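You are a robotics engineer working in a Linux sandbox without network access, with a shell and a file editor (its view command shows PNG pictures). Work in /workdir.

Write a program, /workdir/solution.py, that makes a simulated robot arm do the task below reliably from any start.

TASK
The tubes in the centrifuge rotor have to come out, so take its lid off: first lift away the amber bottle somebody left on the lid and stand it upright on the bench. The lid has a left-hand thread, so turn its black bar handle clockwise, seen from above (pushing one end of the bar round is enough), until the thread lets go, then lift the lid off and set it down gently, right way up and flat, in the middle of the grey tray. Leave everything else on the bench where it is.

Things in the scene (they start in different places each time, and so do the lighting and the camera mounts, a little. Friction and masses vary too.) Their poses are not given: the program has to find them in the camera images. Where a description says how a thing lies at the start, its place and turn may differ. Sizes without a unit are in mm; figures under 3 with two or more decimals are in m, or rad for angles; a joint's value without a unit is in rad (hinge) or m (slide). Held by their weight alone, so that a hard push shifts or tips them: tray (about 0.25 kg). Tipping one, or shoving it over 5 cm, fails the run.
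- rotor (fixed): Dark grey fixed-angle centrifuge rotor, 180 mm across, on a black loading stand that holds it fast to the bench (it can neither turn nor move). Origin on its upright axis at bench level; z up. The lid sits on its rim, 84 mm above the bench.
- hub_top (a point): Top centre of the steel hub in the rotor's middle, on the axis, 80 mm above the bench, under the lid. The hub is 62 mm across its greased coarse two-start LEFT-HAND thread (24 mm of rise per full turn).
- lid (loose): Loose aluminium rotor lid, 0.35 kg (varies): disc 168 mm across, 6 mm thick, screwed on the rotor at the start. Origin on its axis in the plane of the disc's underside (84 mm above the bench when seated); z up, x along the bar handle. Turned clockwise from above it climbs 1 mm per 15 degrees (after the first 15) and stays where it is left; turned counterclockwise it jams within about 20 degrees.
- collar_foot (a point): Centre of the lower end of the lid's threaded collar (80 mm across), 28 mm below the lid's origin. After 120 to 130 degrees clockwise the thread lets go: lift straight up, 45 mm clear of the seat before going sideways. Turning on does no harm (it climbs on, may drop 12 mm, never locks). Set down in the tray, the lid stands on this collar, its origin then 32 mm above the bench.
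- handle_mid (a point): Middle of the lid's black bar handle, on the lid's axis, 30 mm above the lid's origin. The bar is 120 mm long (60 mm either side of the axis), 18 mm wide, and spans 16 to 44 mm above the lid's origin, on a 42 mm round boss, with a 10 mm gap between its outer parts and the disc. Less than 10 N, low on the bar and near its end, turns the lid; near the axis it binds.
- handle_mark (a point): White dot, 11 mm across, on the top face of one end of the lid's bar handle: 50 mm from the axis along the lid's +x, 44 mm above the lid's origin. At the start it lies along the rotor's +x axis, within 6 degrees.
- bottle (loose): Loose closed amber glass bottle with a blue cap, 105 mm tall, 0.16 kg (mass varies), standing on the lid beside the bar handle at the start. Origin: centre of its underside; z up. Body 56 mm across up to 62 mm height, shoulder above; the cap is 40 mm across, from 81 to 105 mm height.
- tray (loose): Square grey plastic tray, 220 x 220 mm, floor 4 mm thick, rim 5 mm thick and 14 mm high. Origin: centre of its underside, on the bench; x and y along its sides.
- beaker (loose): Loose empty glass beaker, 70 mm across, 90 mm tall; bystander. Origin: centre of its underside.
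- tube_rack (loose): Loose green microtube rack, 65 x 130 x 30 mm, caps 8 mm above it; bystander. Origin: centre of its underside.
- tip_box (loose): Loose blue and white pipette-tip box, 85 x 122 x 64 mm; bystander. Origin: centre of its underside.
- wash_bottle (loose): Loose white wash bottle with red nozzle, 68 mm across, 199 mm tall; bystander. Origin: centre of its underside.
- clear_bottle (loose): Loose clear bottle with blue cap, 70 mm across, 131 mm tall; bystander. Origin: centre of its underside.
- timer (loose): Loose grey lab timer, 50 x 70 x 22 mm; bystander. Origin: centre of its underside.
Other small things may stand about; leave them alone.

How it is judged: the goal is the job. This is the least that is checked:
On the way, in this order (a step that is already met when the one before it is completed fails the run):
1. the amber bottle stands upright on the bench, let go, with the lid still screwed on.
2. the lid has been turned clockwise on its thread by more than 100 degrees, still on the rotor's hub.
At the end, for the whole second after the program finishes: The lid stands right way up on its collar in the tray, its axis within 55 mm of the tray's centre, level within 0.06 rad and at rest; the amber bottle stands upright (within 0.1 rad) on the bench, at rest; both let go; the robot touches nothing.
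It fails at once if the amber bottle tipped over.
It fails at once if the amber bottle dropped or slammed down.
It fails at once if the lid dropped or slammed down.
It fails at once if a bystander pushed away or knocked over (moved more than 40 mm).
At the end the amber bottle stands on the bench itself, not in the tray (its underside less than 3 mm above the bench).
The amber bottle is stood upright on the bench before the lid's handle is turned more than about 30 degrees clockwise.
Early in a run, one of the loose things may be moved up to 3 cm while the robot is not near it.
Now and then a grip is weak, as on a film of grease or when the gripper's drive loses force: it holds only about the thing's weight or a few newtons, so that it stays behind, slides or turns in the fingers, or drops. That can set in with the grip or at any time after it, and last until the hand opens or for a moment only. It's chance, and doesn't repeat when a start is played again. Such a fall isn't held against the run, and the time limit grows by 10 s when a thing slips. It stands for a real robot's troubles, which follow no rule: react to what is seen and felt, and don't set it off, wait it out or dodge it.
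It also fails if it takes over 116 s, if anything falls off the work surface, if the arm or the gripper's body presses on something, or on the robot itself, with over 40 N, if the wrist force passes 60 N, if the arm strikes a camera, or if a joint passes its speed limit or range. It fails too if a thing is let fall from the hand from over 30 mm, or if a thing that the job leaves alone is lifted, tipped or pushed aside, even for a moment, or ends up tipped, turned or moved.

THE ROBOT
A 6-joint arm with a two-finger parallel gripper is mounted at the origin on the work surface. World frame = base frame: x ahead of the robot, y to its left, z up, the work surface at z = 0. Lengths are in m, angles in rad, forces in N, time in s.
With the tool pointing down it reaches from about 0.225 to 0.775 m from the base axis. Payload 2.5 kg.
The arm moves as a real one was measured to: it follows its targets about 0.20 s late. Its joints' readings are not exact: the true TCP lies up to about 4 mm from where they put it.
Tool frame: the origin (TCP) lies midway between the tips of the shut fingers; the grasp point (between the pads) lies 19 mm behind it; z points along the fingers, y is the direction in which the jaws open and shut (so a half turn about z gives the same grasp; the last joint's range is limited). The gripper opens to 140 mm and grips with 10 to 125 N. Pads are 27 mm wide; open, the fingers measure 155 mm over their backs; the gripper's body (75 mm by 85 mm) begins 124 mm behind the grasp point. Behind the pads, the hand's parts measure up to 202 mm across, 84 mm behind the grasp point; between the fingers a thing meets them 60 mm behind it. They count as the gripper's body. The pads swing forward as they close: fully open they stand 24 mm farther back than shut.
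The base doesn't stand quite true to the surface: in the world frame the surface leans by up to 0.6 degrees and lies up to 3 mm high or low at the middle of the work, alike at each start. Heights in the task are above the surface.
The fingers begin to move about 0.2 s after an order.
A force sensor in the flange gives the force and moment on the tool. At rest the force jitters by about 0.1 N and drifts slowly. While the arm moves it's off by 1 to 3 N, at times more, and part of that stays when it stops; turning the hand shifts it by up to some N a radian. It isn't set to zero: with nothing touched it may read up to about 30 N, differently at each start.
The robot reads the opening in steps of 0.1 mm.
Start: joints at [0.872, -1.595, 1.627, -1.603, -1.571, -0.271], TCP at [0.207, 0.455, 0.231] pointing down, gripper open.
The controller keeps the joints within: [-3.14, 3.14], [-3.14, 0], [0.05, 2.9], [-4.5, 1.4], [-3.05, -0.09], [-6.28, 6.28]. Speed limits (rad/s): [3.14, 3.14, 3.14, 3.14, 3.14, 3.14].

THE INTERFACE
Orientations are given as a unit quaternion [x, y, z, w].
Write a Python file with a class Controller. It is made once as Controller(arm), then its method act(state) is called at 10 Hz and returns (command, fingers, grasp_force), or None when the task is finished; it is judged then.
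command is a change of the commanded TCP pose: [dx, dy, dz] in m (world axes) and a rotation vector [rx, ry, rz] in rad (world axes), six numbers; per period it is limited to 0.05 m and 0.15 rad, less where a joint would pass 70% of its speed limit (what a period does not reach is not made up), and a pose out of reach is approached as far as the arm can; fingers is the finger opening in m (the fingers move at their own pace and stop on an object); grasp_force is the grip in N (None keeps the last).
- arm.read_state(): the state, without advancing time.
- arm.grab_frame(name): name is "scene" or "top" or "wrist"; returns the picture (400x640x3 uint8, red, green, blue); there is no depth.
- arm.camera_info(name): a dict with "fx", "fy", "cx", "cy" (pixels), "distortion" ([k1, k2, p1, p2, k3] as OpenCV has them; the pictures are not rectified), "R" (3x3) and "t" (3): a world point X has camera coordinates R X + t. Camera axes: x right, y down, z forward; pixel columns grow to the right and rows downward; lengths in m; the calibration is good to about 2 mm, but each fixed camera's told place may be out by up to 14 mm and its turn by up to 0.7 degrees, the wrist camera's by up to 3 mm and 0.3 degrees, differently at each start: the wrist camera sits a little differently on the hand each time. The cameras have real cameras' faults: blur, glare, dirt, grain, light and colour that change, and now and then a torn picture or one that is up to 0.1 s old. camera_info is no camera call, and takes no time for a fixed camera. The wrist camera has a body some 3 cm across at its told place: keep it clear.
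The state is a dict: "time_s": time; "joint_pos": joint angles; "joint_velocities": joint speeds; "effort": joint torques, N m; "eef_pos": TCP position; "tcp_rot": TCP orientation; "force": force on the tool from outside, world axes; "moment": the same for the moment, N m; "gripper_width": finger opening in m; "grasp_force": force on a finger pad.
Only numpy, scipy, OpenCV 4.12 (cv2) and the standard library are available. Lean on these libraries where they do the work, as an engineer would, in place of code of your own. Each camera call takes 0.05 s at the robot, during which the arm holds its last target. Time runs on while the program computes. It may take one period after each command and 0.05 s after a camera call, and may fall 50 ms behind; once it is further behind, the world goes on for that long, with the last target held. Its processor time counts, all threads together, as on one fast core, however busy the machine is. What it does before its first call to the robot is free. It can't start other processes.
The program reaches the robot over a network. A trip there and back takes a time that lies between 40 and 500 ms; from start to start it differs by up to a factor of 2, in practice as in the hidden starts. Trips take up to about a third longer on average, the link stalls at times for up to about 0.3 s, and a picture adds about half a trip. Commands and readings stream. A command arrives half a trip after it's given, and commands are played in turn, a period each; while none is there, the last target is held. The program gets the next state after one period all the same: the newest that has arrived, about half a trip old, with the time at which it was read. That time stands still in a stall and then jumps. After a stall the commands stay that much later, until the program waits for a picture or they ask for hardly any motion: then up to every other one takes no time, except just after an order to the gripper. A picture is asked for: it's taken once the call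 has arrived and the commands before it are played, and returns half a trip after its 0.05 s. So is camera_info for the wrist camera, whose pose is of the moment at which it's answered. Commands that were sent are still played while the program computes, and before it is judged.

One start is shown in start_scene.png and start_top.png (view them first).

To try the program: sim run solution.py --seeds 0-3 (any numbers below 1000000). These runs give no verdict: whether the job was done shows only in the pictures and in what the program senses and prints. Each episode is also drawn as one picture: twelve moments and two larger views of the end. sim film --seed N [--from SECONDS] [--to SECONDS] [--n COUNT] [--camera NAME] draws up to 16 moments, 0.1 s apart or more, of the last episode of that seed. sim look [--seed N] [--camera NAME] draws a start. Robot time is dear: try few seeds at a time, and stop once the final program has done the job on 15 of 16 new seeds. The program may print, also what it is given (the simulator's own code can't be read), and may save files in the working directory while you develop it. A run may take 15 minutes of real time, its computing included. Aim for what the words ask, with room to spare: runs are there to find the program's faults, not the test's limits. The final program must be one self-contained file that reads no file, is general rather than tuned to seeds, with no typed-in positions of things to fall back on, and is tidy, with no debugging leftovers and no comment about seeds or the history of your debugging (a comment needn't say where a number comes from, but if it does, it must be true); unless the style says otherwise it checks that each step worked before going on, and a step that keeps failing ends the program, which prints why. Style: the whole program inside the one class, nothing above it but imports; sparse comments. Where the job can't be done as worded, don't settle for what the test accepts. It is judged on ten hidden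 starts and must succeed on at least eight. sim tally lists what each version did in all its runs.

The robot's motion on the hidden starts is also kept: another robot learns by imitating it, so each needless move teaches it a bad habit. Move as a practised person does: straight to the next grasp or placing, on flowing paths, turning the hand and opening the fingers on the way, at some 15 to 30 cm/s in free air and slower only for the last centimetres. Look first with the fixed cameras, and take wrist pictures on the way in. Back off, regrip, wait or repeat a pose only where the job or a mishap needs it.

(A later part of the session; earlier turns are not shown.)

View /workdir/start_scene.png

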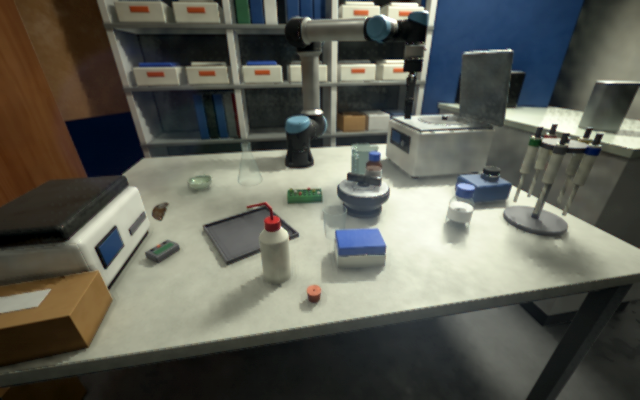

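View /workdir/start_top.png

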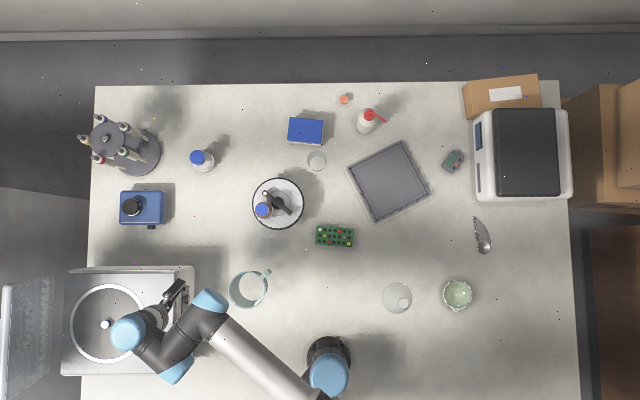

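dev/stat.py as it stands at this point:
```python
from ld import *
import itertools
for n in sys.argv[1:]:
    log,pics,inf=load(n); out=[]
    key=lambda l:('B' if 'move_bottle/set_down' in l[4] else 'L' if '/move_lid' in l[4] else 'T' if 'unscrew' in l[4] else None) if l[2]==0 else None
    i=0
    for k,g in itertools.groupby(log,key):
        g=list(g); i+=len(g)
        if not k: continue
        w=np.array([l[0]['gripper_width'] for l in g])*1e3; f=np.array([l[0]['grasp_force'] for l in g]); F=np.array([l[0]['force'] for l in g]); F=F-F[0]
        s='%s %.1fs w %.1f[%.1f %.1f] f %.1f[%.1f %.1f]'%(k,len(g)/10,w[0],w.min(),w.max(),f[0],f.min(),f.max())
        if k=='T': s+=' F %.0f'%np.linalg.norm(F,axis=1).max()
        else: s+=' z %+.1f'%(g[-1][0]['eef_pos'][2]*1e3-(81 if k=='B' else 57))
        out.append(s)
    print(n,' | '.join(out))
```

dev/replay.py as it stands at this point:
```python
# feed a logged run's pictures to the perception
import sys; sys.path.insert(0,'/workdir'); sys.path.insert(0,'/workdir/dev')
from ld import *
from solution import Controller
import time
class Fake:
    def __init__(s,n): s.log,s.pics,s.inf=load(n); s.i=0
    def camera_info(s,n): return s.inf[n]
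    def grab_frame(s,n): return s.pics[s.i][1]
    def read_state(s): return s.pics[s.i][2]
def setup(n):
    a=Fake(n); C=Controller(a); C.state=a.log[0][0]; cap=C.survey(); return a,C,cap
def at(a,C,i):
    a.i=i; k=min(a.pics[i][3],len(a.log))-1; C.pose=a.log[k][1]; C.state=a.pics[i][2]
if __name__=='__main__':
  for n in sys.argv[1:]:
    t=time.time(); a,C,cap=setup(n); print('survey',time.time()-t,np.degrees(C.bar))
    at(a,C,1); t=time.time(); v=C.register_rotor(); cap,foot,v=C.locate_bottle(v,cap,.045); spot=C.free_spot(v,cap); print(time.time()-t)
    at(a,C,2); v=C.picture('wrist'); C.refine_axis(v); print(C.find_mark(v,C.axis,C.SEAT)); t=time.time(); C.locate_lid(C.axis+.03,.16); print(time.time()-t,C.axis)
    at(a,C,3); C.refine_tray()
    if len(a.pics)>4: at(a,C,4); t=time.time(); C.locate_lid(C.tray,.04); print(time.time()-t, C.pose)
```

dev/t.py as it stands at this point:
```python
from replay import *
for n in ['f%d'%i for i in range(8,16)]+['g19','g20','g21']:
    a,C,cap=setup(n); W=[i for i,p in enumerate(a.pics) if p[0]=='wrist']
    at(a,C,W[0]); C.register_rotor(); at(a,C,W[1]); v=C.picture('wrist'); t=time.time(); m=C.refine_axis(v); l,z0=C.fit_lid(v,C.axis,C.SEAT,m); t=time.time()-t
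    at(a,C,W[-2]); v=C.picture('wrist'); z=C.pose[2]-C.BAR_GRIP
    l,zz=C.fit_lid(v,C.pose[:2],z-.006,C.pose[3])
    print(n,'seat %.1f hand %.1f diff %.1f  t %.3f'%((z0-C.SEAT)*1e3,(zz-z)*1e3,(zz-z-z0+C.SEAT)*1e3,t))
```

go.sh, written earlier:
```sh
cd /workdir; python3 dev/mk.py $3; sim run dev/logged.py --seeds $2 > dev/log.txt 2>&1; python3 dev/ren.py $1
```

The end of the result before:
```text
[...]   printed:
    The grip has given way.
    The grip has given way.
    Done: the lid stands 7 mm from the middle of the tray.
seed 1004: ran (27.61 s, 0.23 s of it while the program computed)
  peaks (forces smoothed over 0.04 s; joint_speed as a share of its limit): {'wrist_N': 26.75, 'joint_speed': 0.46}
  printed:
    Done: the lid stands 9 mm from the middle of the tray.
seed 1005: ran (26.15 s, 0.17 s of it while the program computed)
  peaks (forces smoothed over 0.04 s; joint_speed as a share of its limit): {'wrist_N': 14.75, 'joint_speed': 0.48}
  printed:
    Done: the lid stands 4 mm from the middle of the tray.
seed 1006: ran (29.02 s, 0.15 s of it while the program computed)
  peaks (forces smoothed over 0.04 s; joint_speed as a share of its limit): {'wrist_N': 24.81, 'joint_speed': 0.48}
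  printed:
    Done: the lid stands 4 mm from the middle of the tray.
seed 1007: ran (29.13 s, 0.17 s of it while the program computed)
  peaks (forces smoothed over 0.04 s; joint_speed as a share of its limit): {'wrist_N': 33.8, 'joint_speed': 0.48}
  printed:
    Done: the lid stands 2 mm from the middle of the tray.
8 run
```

```bash
cd /workdir; bash dev/go.sh h 1000-1003 dev/trace.py | grep -v drawn; cd dev; python3 stat.py h100{0..3}; cd ..; python3 - <<'E'
import cv2,glob,numpy as np,os
fs=[sorted(glob.glob('pics/film_*_%d.png'%s),key=os.path.getmtime)[0] for s in range(1000,1008)]
ims=[cv2.imread(f)[675:] for f in fs]
ims=[cv2.resize(i,None,fx=.8,fy=.8,interpolation=cv2.INTER_AREA) for i in ims]
cv2.imwrite('dev/m1.png',np.vstack([np.hstack(ims[i:i+2]) for i in range(0,8,2)]))
E
```

View /workdir/dev/m1.png

```text
seed 1000: ran (29.81 s, 0.17 s of it while the program computed)
  peaks (forces smoothed over 0.04 s; joint_speed as a share of its limit): {'wrist_N': 20.99, 'joint_speed': 0.39}
  printed:
    Done: the lid stands 3 mm from the middle of the tray.
    tray 0.77 d378; grey r83.6 q0.86; blue r20.0 q0.79; spot 0.34 -0.18; stands True; grey r83.5 q0.88; lid z141; tray 0.50 d27; lid z37; tray 0.54 d0
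seed 1001: ran (28.47 s, 0.17 s of it while the program computed)
  peaks (forces smoothed over 0.04 s; joint_speed as a share of its limit): {'wrist_N': 26.42, 'joint_speed': 0.39}
  printed:
    Done: the lid stands 2 mm from the middle of the tray.
    tray 0.90 d280; grey r83.4 q0.88; blue r19.5 q1.00; spot 0.39 0.19; stands True; grey r83.5 q0.92; lid z139; tray 0.54 d30; lid z36; tray 0.53 d0
seed 1002: ran (30.28 s, 0.17 s of it while the program computed)
  peaks (forces smoothed over 0.04 s; joint_speed as a share of its limit): {'wrist_N': 19.36, 'joint_speed': 0.47}
  printed:
    Done: the lid stands 0 mm from the middle of the tray.
    tray 0.84 d241; grey r84.2 q0.87; blue r19.9 q0.86; spot 0.58 -0.09; stands True; grey r84.0 q0.88; lid z140; tray 0.53 d32; lid z39; tray 0.53 d0
seed 1003: ran (25.47 s, 0.23 s of it while the program computed)
  peaks (forces smoothed over 0.04 s; joint_speed as a share of its limit): {'wrist_N': 16.84, 'joint_speed': 0.55}
  printed:
    Done: the lid stands 6 mm from the middle of the tray.
    tray 0.95 d151; grey r83.0 q0.88; blue r19.8 q0.88; spot 0.58 0.22; stands True; grey r83.2 q0.90; lid z138; tray 0.52 d30; lid z30; tray 0.53 d4
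4 run

h1000 B 4.9s w 39.0[39.0 39.0] f 14.4[14.2 14.8] z -1.6 | T 3.1s w 17.2[17.2 17.2] f 15.9[15.9 16.3] F 7 | L 6.8s w 17.2[17.2 17.2] f 16.1[15.2 16.1] z +2.2
h1001 B 4.3s w 39.0[39.0 39.0] f 14.3[14.3 16.0] z -0.8 | T 3.1s w 17.2[17.2 17.2] f 15.4[15.1 15.5] F 7 | L 7.1s w 17.2[17.2 17.2] f 15.1[14.7 15.6] z -1.3
h1002 B 4.1s w 39.0[39.0 39.0] f 14.2[13.9 14.4] z +0.1 | T 3.1s w 17.2[17.2 17.2] f 16.0[16.0 16.4] F 6 | L 6.9s w 17.2[17.2 17.2] f 16.3[15.5 16.4] z +0.7
h1003 B 3.9s w 39.1[39.1 39.1] f 13.7[13.3 13.9] z +1.6 | T 3.1s w 17.2[17.2 17.2] f 15.8[15.4 15.9] F 5 | L 6.0s w 17.2[17.2 17.2] f 15.4[14.9 15.5] z +1.4
```

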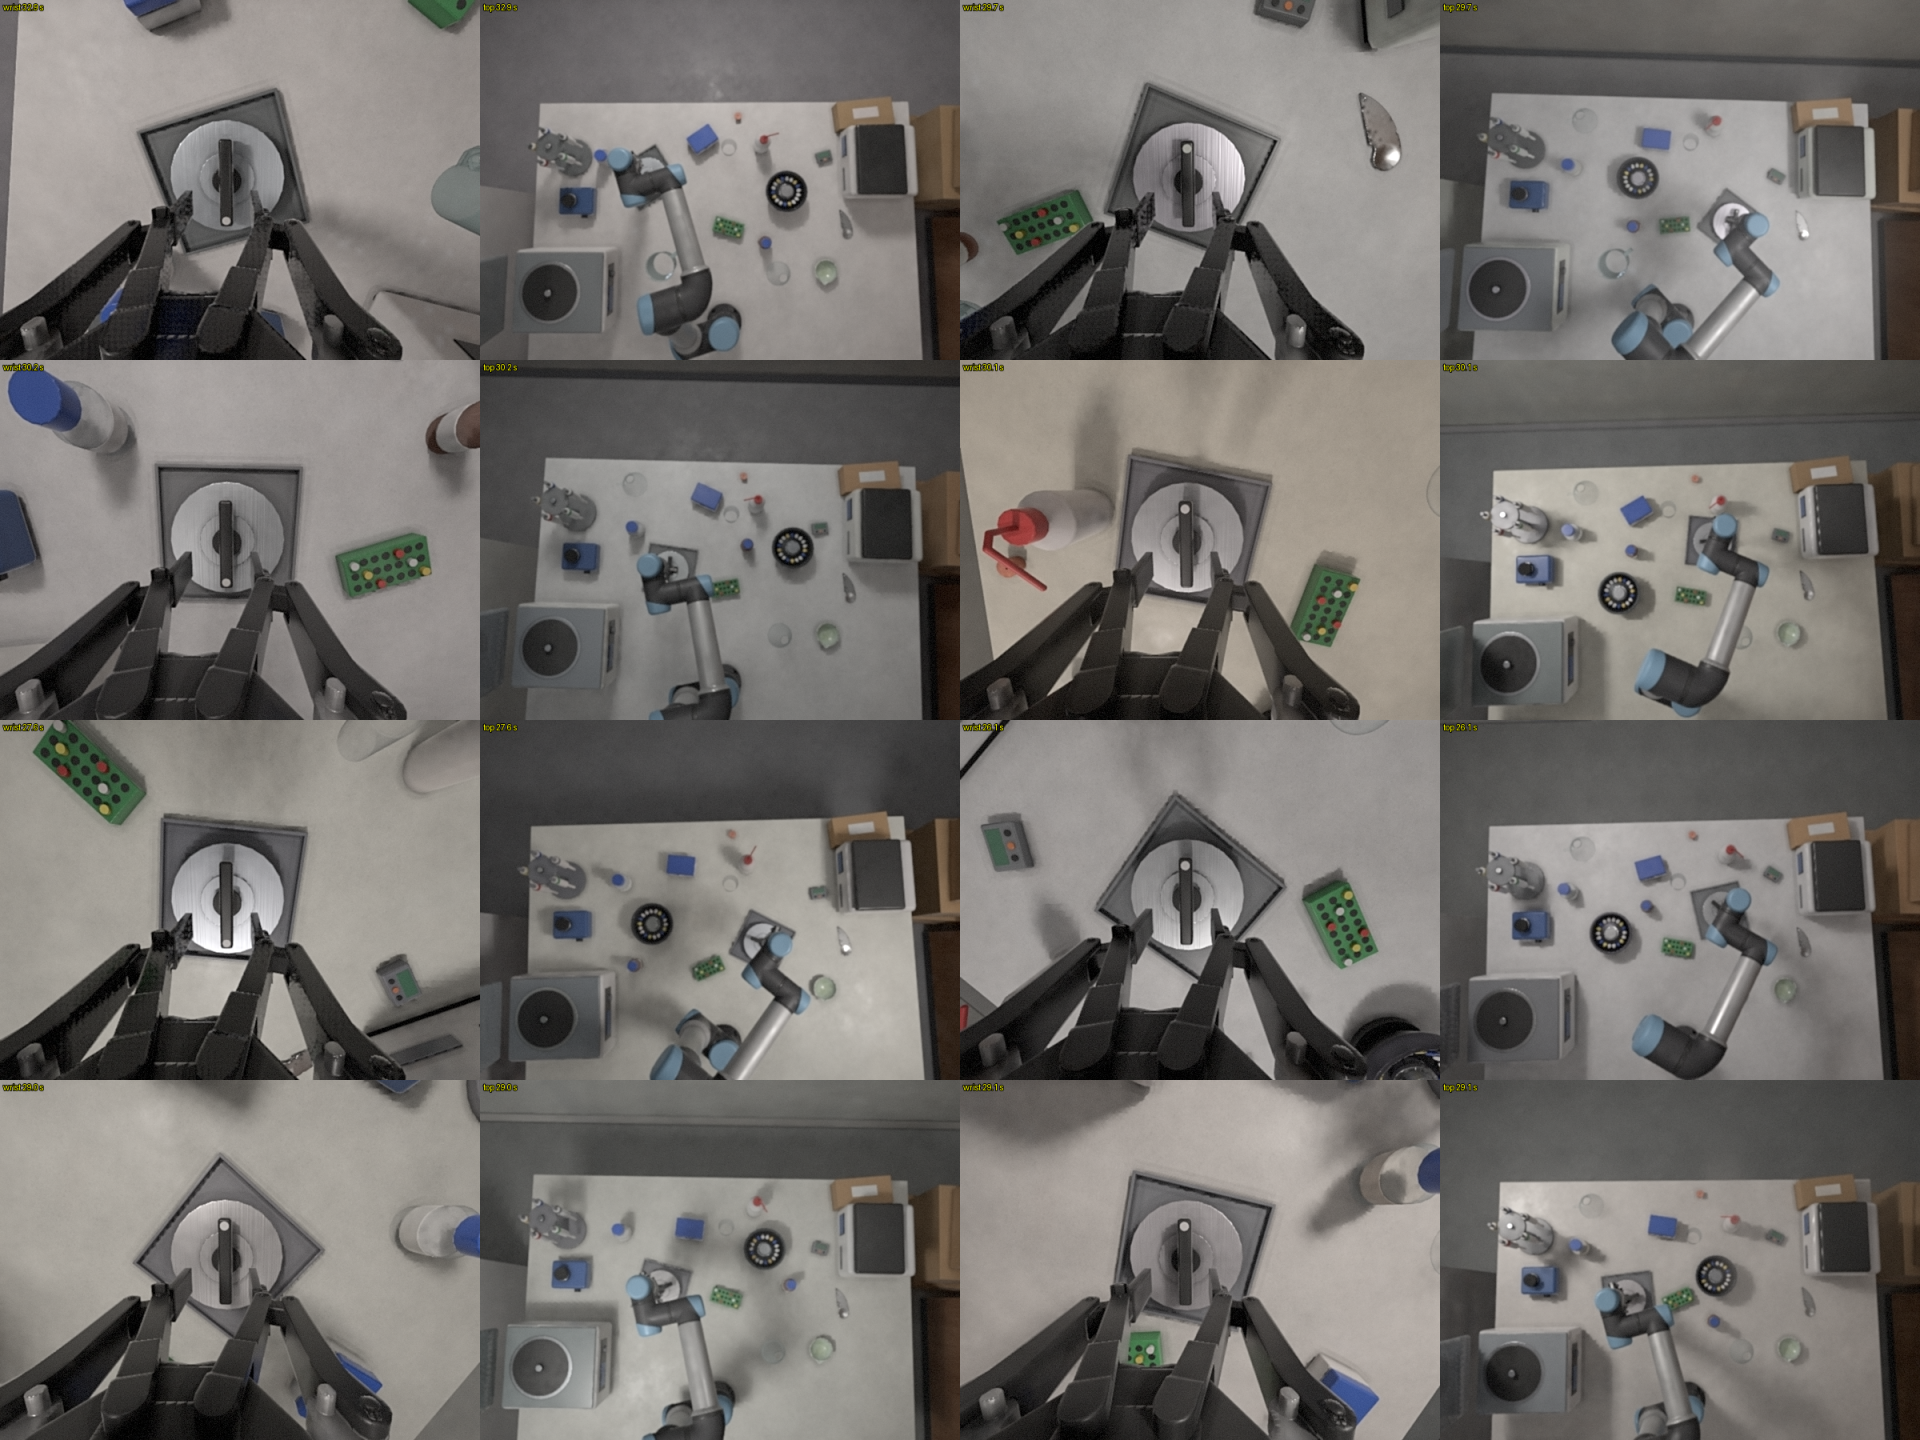

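```bash
cd /workdir; sim run solution.py --seeds 1008-1015 | grep -v drawn;  python3 - <<'E'
import cv2,glob,numpy as np,os
fs=[sorted(glob.glob('pics/film_*_%d.png'%s),key=os.path.getmtime)[0] for s in range(1008,1016)]
ims=[cv2.imread(f)[675:] for f in fs]
ims=[cv2.resize(i,None,fx=.8,fy=.8,interpolation=cv2.INTER_AREA) for i in ims]
cv2.imwrite('dev/m1.png',np.vstack([np.hstack(ims[i:i+2]) for i in range(0,8,2)]))
E
cat > dev/t.py <<'E'
from replay import *
for n in ['f12','g20']:
    a,C,cap=setup(n); i=[i for i,p in enumerate(a.pics) if p[0]=='top'][1]; a.i=i; print(n,C.tray,C.find_tray(C.picture('top'),C.tray,.06))
E
python3 dev/t.py
```

View /workdir/dev/m1.png

```text
seed 1008: ran (29.27 s, 0.29 s of it while the program computed)
  peaks (forces smoothed over 0.04 s; joint_speed as a share of its limit): {'wrist_N': 19.82, 'joint_speed': 0.38}
  printed:
    Done: the lid stands 1 mm from the middle of the tray.
seed 1009: ran (29.16 s, 0.18 s of it while the program computed)
  peaks (forces smoothed over 0.04 s; joint_speed as a share of its limit): {'wrist_N': 22.03, 'joint_speed': 0.39}
  printed:
    Done: the lid stands 6 mm from the middle of the tray.
seed 1010: ran (32.19 s, 0.23 s of it while the program computed)
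  peaks (forces smoothed over 0.04 s; joint_speed as a share of its limit): {'wrist_N': 19.53, 'joint_speed': 0.39}
  printed:
    The grip has given way.
    The bottle is not where it should be; looking for it.
    Done: the lid stands 4 mm from the middle of the tray.
seed 1011: ran (28.31 s, 0.19 s of it while the program computed)
  peaks (forces smoothed over 0.04 s; joint_speed as a share of its limit): {'wrist_N': 22.72, 'joint_speed': 0.38}
  printed:
    Done: the lid stands 6 mm from the middle of the tray.
seed 1012: ran (27.22 s, 0.23 s of it while the program computed)
  peaks (forces smoothed over 0.04 s; joint_speed as a share of its limit): {'wrist_N': 20.42, 'joint_speed': 0.46}
  printed:
    Done: the lid stands 9 mm from the middle of the tray.
seed 1013: ran (27.54 s, 0.24 s of it while the program computed)
  peaks (forces smoothed over 0.04 s; joint_speed as a share of its limit): {'wrist_N': 17.85, 'joint_speed': 0.49}
  printed:
    Done: the lid stands 2 mm from the middle of the tray.
seed 1014: ran (31.38 s, 0.17 s of it while the program computed)
  peaks (forces smoothed over 0.04 s; joint_speed as a share of its limit): {'wrist_N': 17.99, 'joint_speed': 0.38}
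  printed:
    The grip has given way.
    Done: the lid stands 6 mm from the middle of the tray.
seed 1015: ran (29.59 s, 0.17 s of it while the program computed)
  peaks (forces smoothed over 0.04 s; joint_speed as a share of its limit): {'wrist_N': 25.95, 'joint_speed': 0.4}
  printed:
    Done: the lid stands 3 mm from the middle of the tray.
8 run
f12 [ 0.64  -0.212] (array([ 0.628, -0.204]), np.float32(0.8873979))
g20 [0.48  0.224] (array([0.476, 0.2  ]), np.float32(0.9937379))
```

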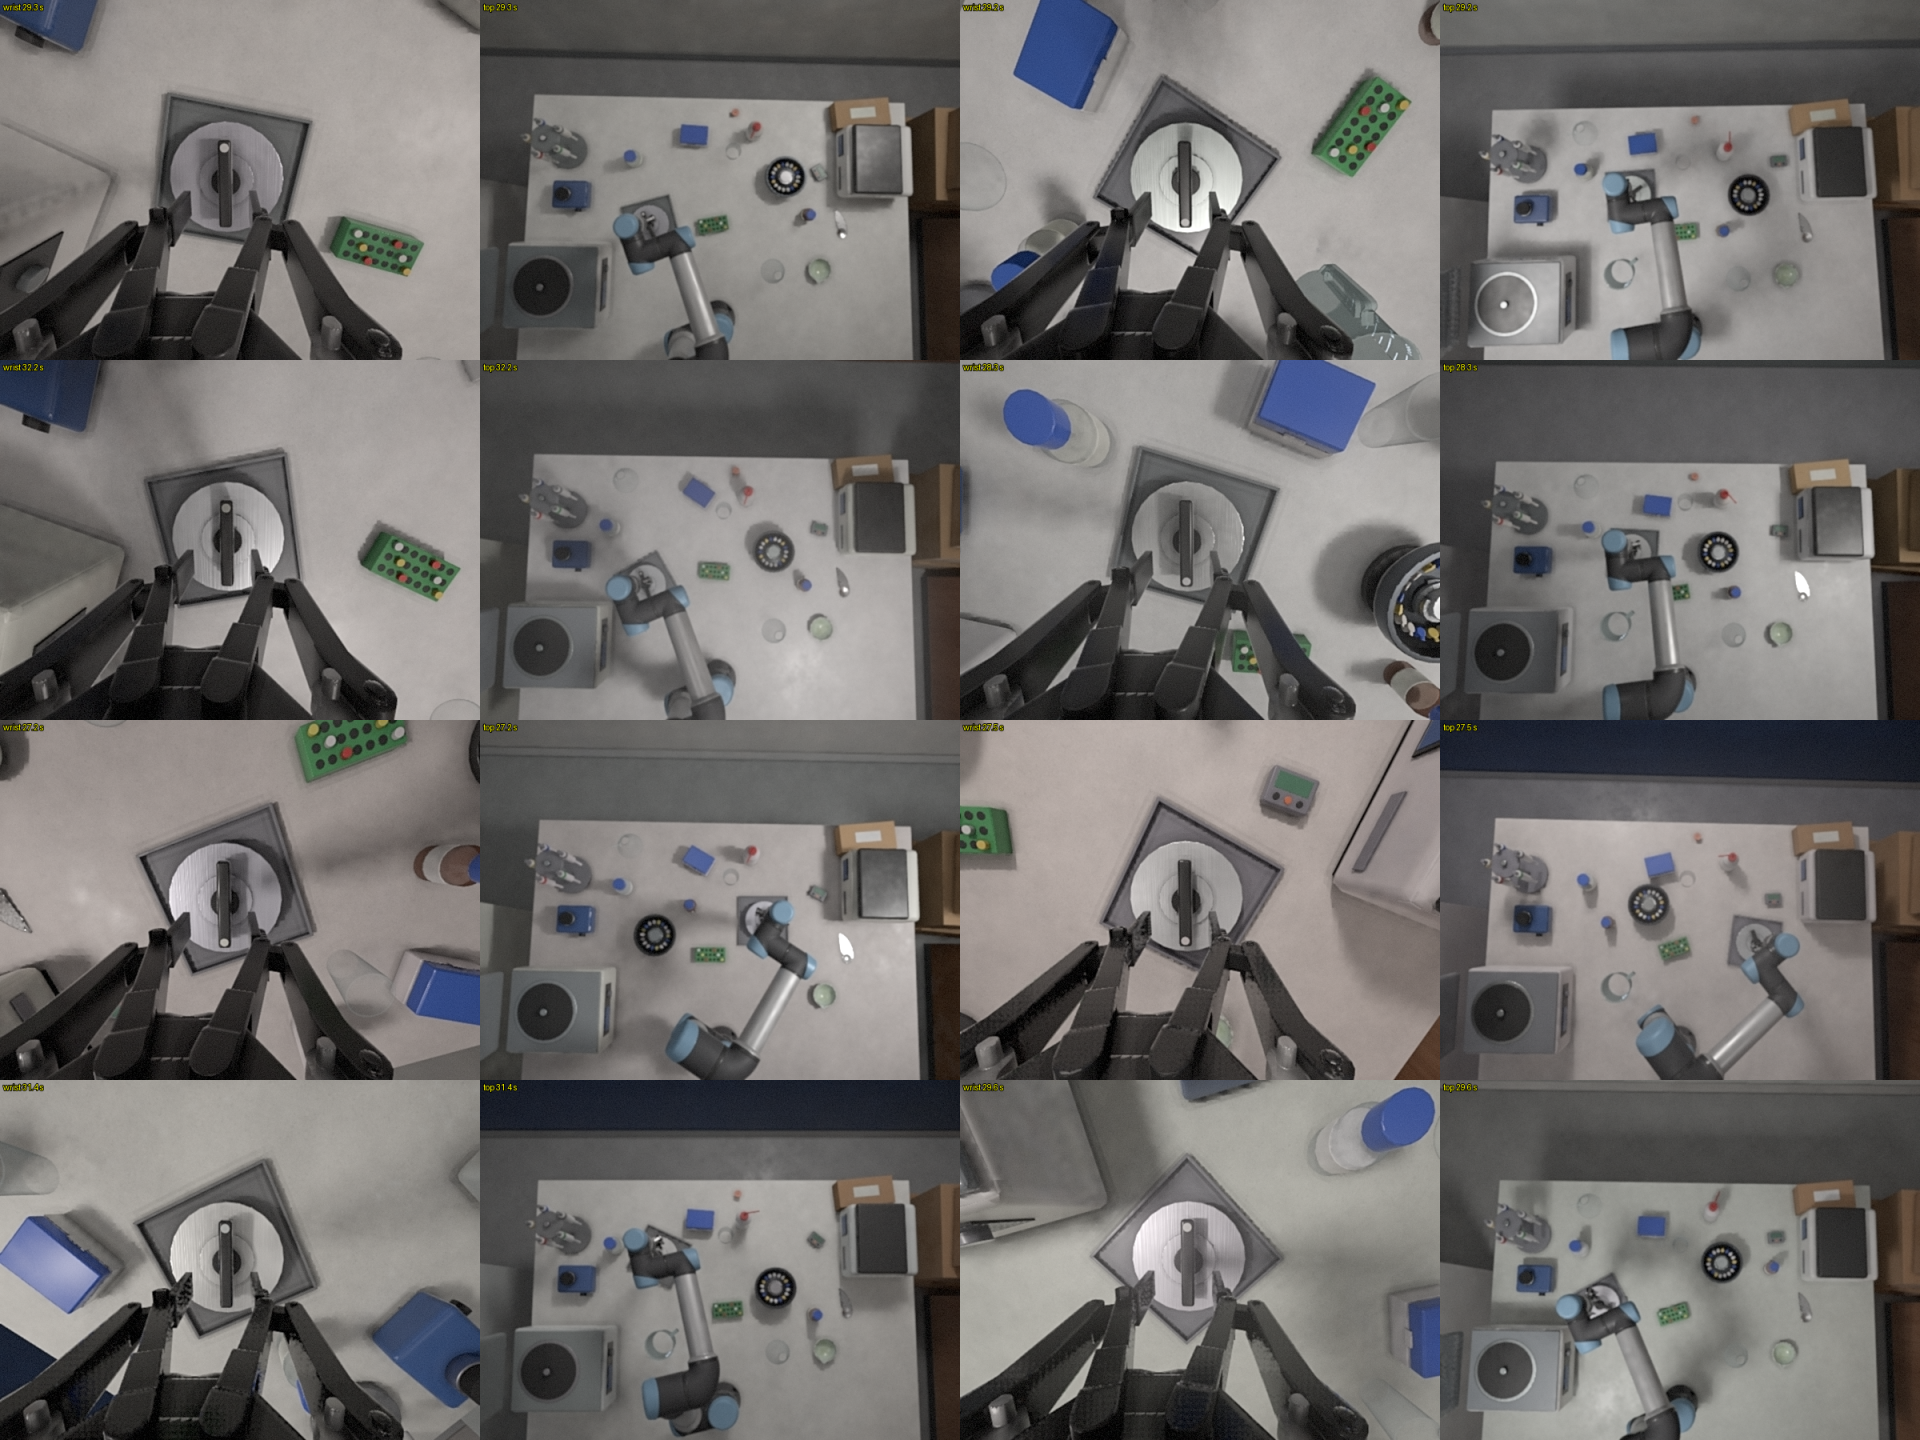

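```bash
cd /workdir; sim film --seed 1010 --from 6 --to 13.5 --n 16 --camera wrist; sim tally; grep -n "dbg\|seed\|open(" solution.py; sed -n 1,8p solution.py; wc -l solution.py; rm -rf __pycache__
```

View /workdir/pics/part_0_1010.png

```text
picture: /workdir/pics/part_1_1010.png
version 1, dev/probe.py: 2 runs, on seeds 0-1; peak wrist force 0 N, highest fall 0 mm, largest shift of a thing to be left alone 0 mm
version 2, dev/probe.py: 22 runs, on seeds 2-23; peak wrist force 0 N, highest fall 0 mm, largest shift of a thing to be left alone 0 mm
version 3, dev/probe2.py: 4 runs, on seeds 0-3; peak wrist force 1 N, highest fall 0 mm, largest shift of a thing to be left alone 0 mm
version 4, dev/logged.py: 2 runs, on seeds 1-2; peak wrist force 61 N, highest fall 0 mm, largest shift of a thing to be left alone 0 mm
version 5, dev/logged.py: 4 runs, on seeds 0-3; peak wrist force 32 N, highest fall 0 mm, largest shift of a thing to be left alone 0 mm
version 6, dev/logged.py: 4 runs, on seeds 4-7; peak wrist force 27 N, highest fall 106 mm, largest shift of a thing to be left alone 2 mm
version 7, dev/logged.py: 1 runs, on seeds 6; peak wrist force 42 N, highest fall 0 mm, largest shift of a thing to be left alone 0 mm
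version 8, dev/logged.py: 8 runs, on seeds 8-15; peak wrist force 34 N, highest fall 0 mm, largest shift of a thing to be left alone 0 mm
version 9, dev/logged.py: 6 runs, on seeds 16-21; peak wrist force 64 N, highest fall 110 mm, largest shift of a thing to be left alone 0 mm
version 10, solution.py as it stands: 16 runs, on seeds 1000-1015; peak wrist force 34 N, highest fall 0 mm, largest shift of a thing to be left alone 0 mm
version 11, dev/logged.py: 4 runs, on seeds 1000-1003; peak wrist force 26 N, highest fall 0 mm, largest shift of a thing to be left alone 0 mm
import cv2
import numpy as np
from scipy.ndimage import gaussian_filter1d
from scipy.optimize import differential_evolution, least_squares
from scipy.spatial.transform import Rotation


class Controller:
558 solution.py
```

```text
The path /workdir/pics/part_0_1010.png does not exist. Please provide a valid path.
```

View /workdir/pics/part_1_1010.png

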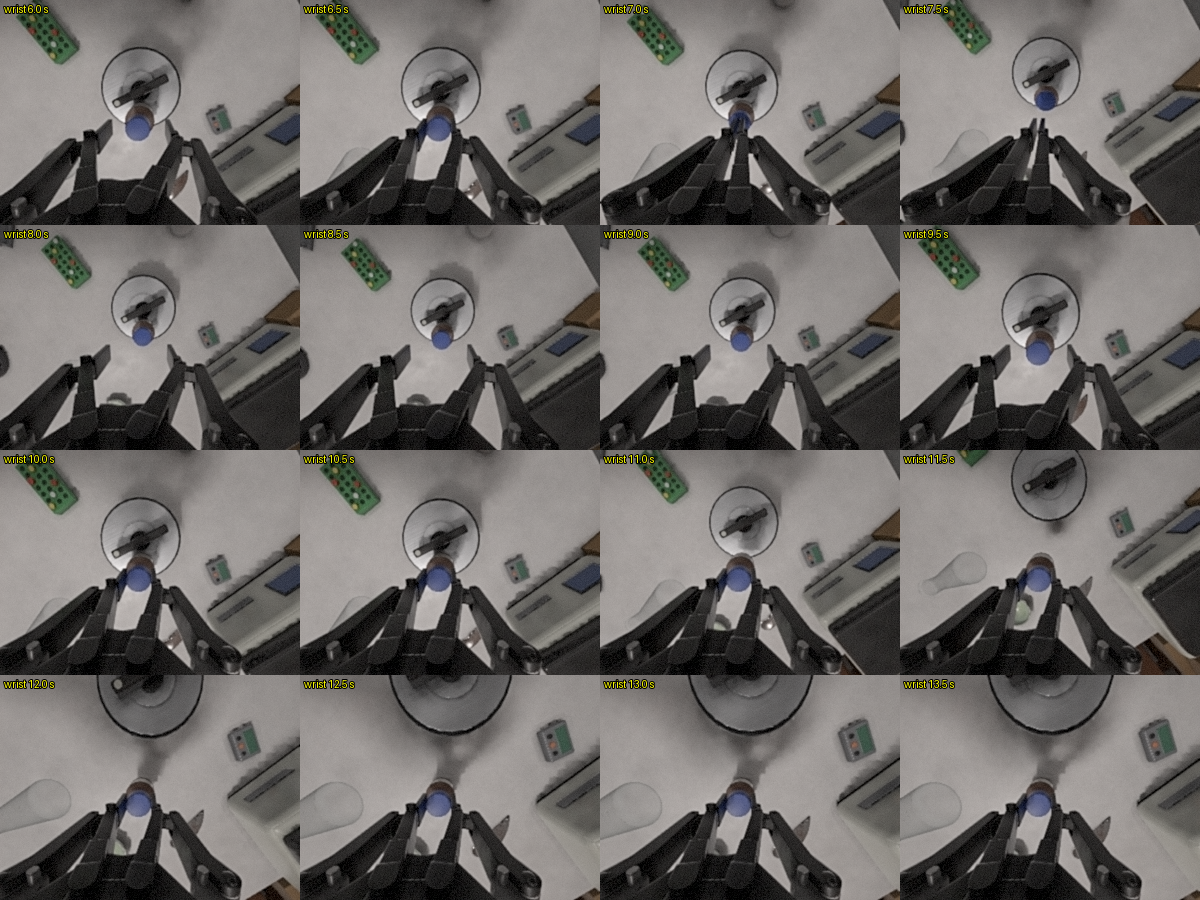

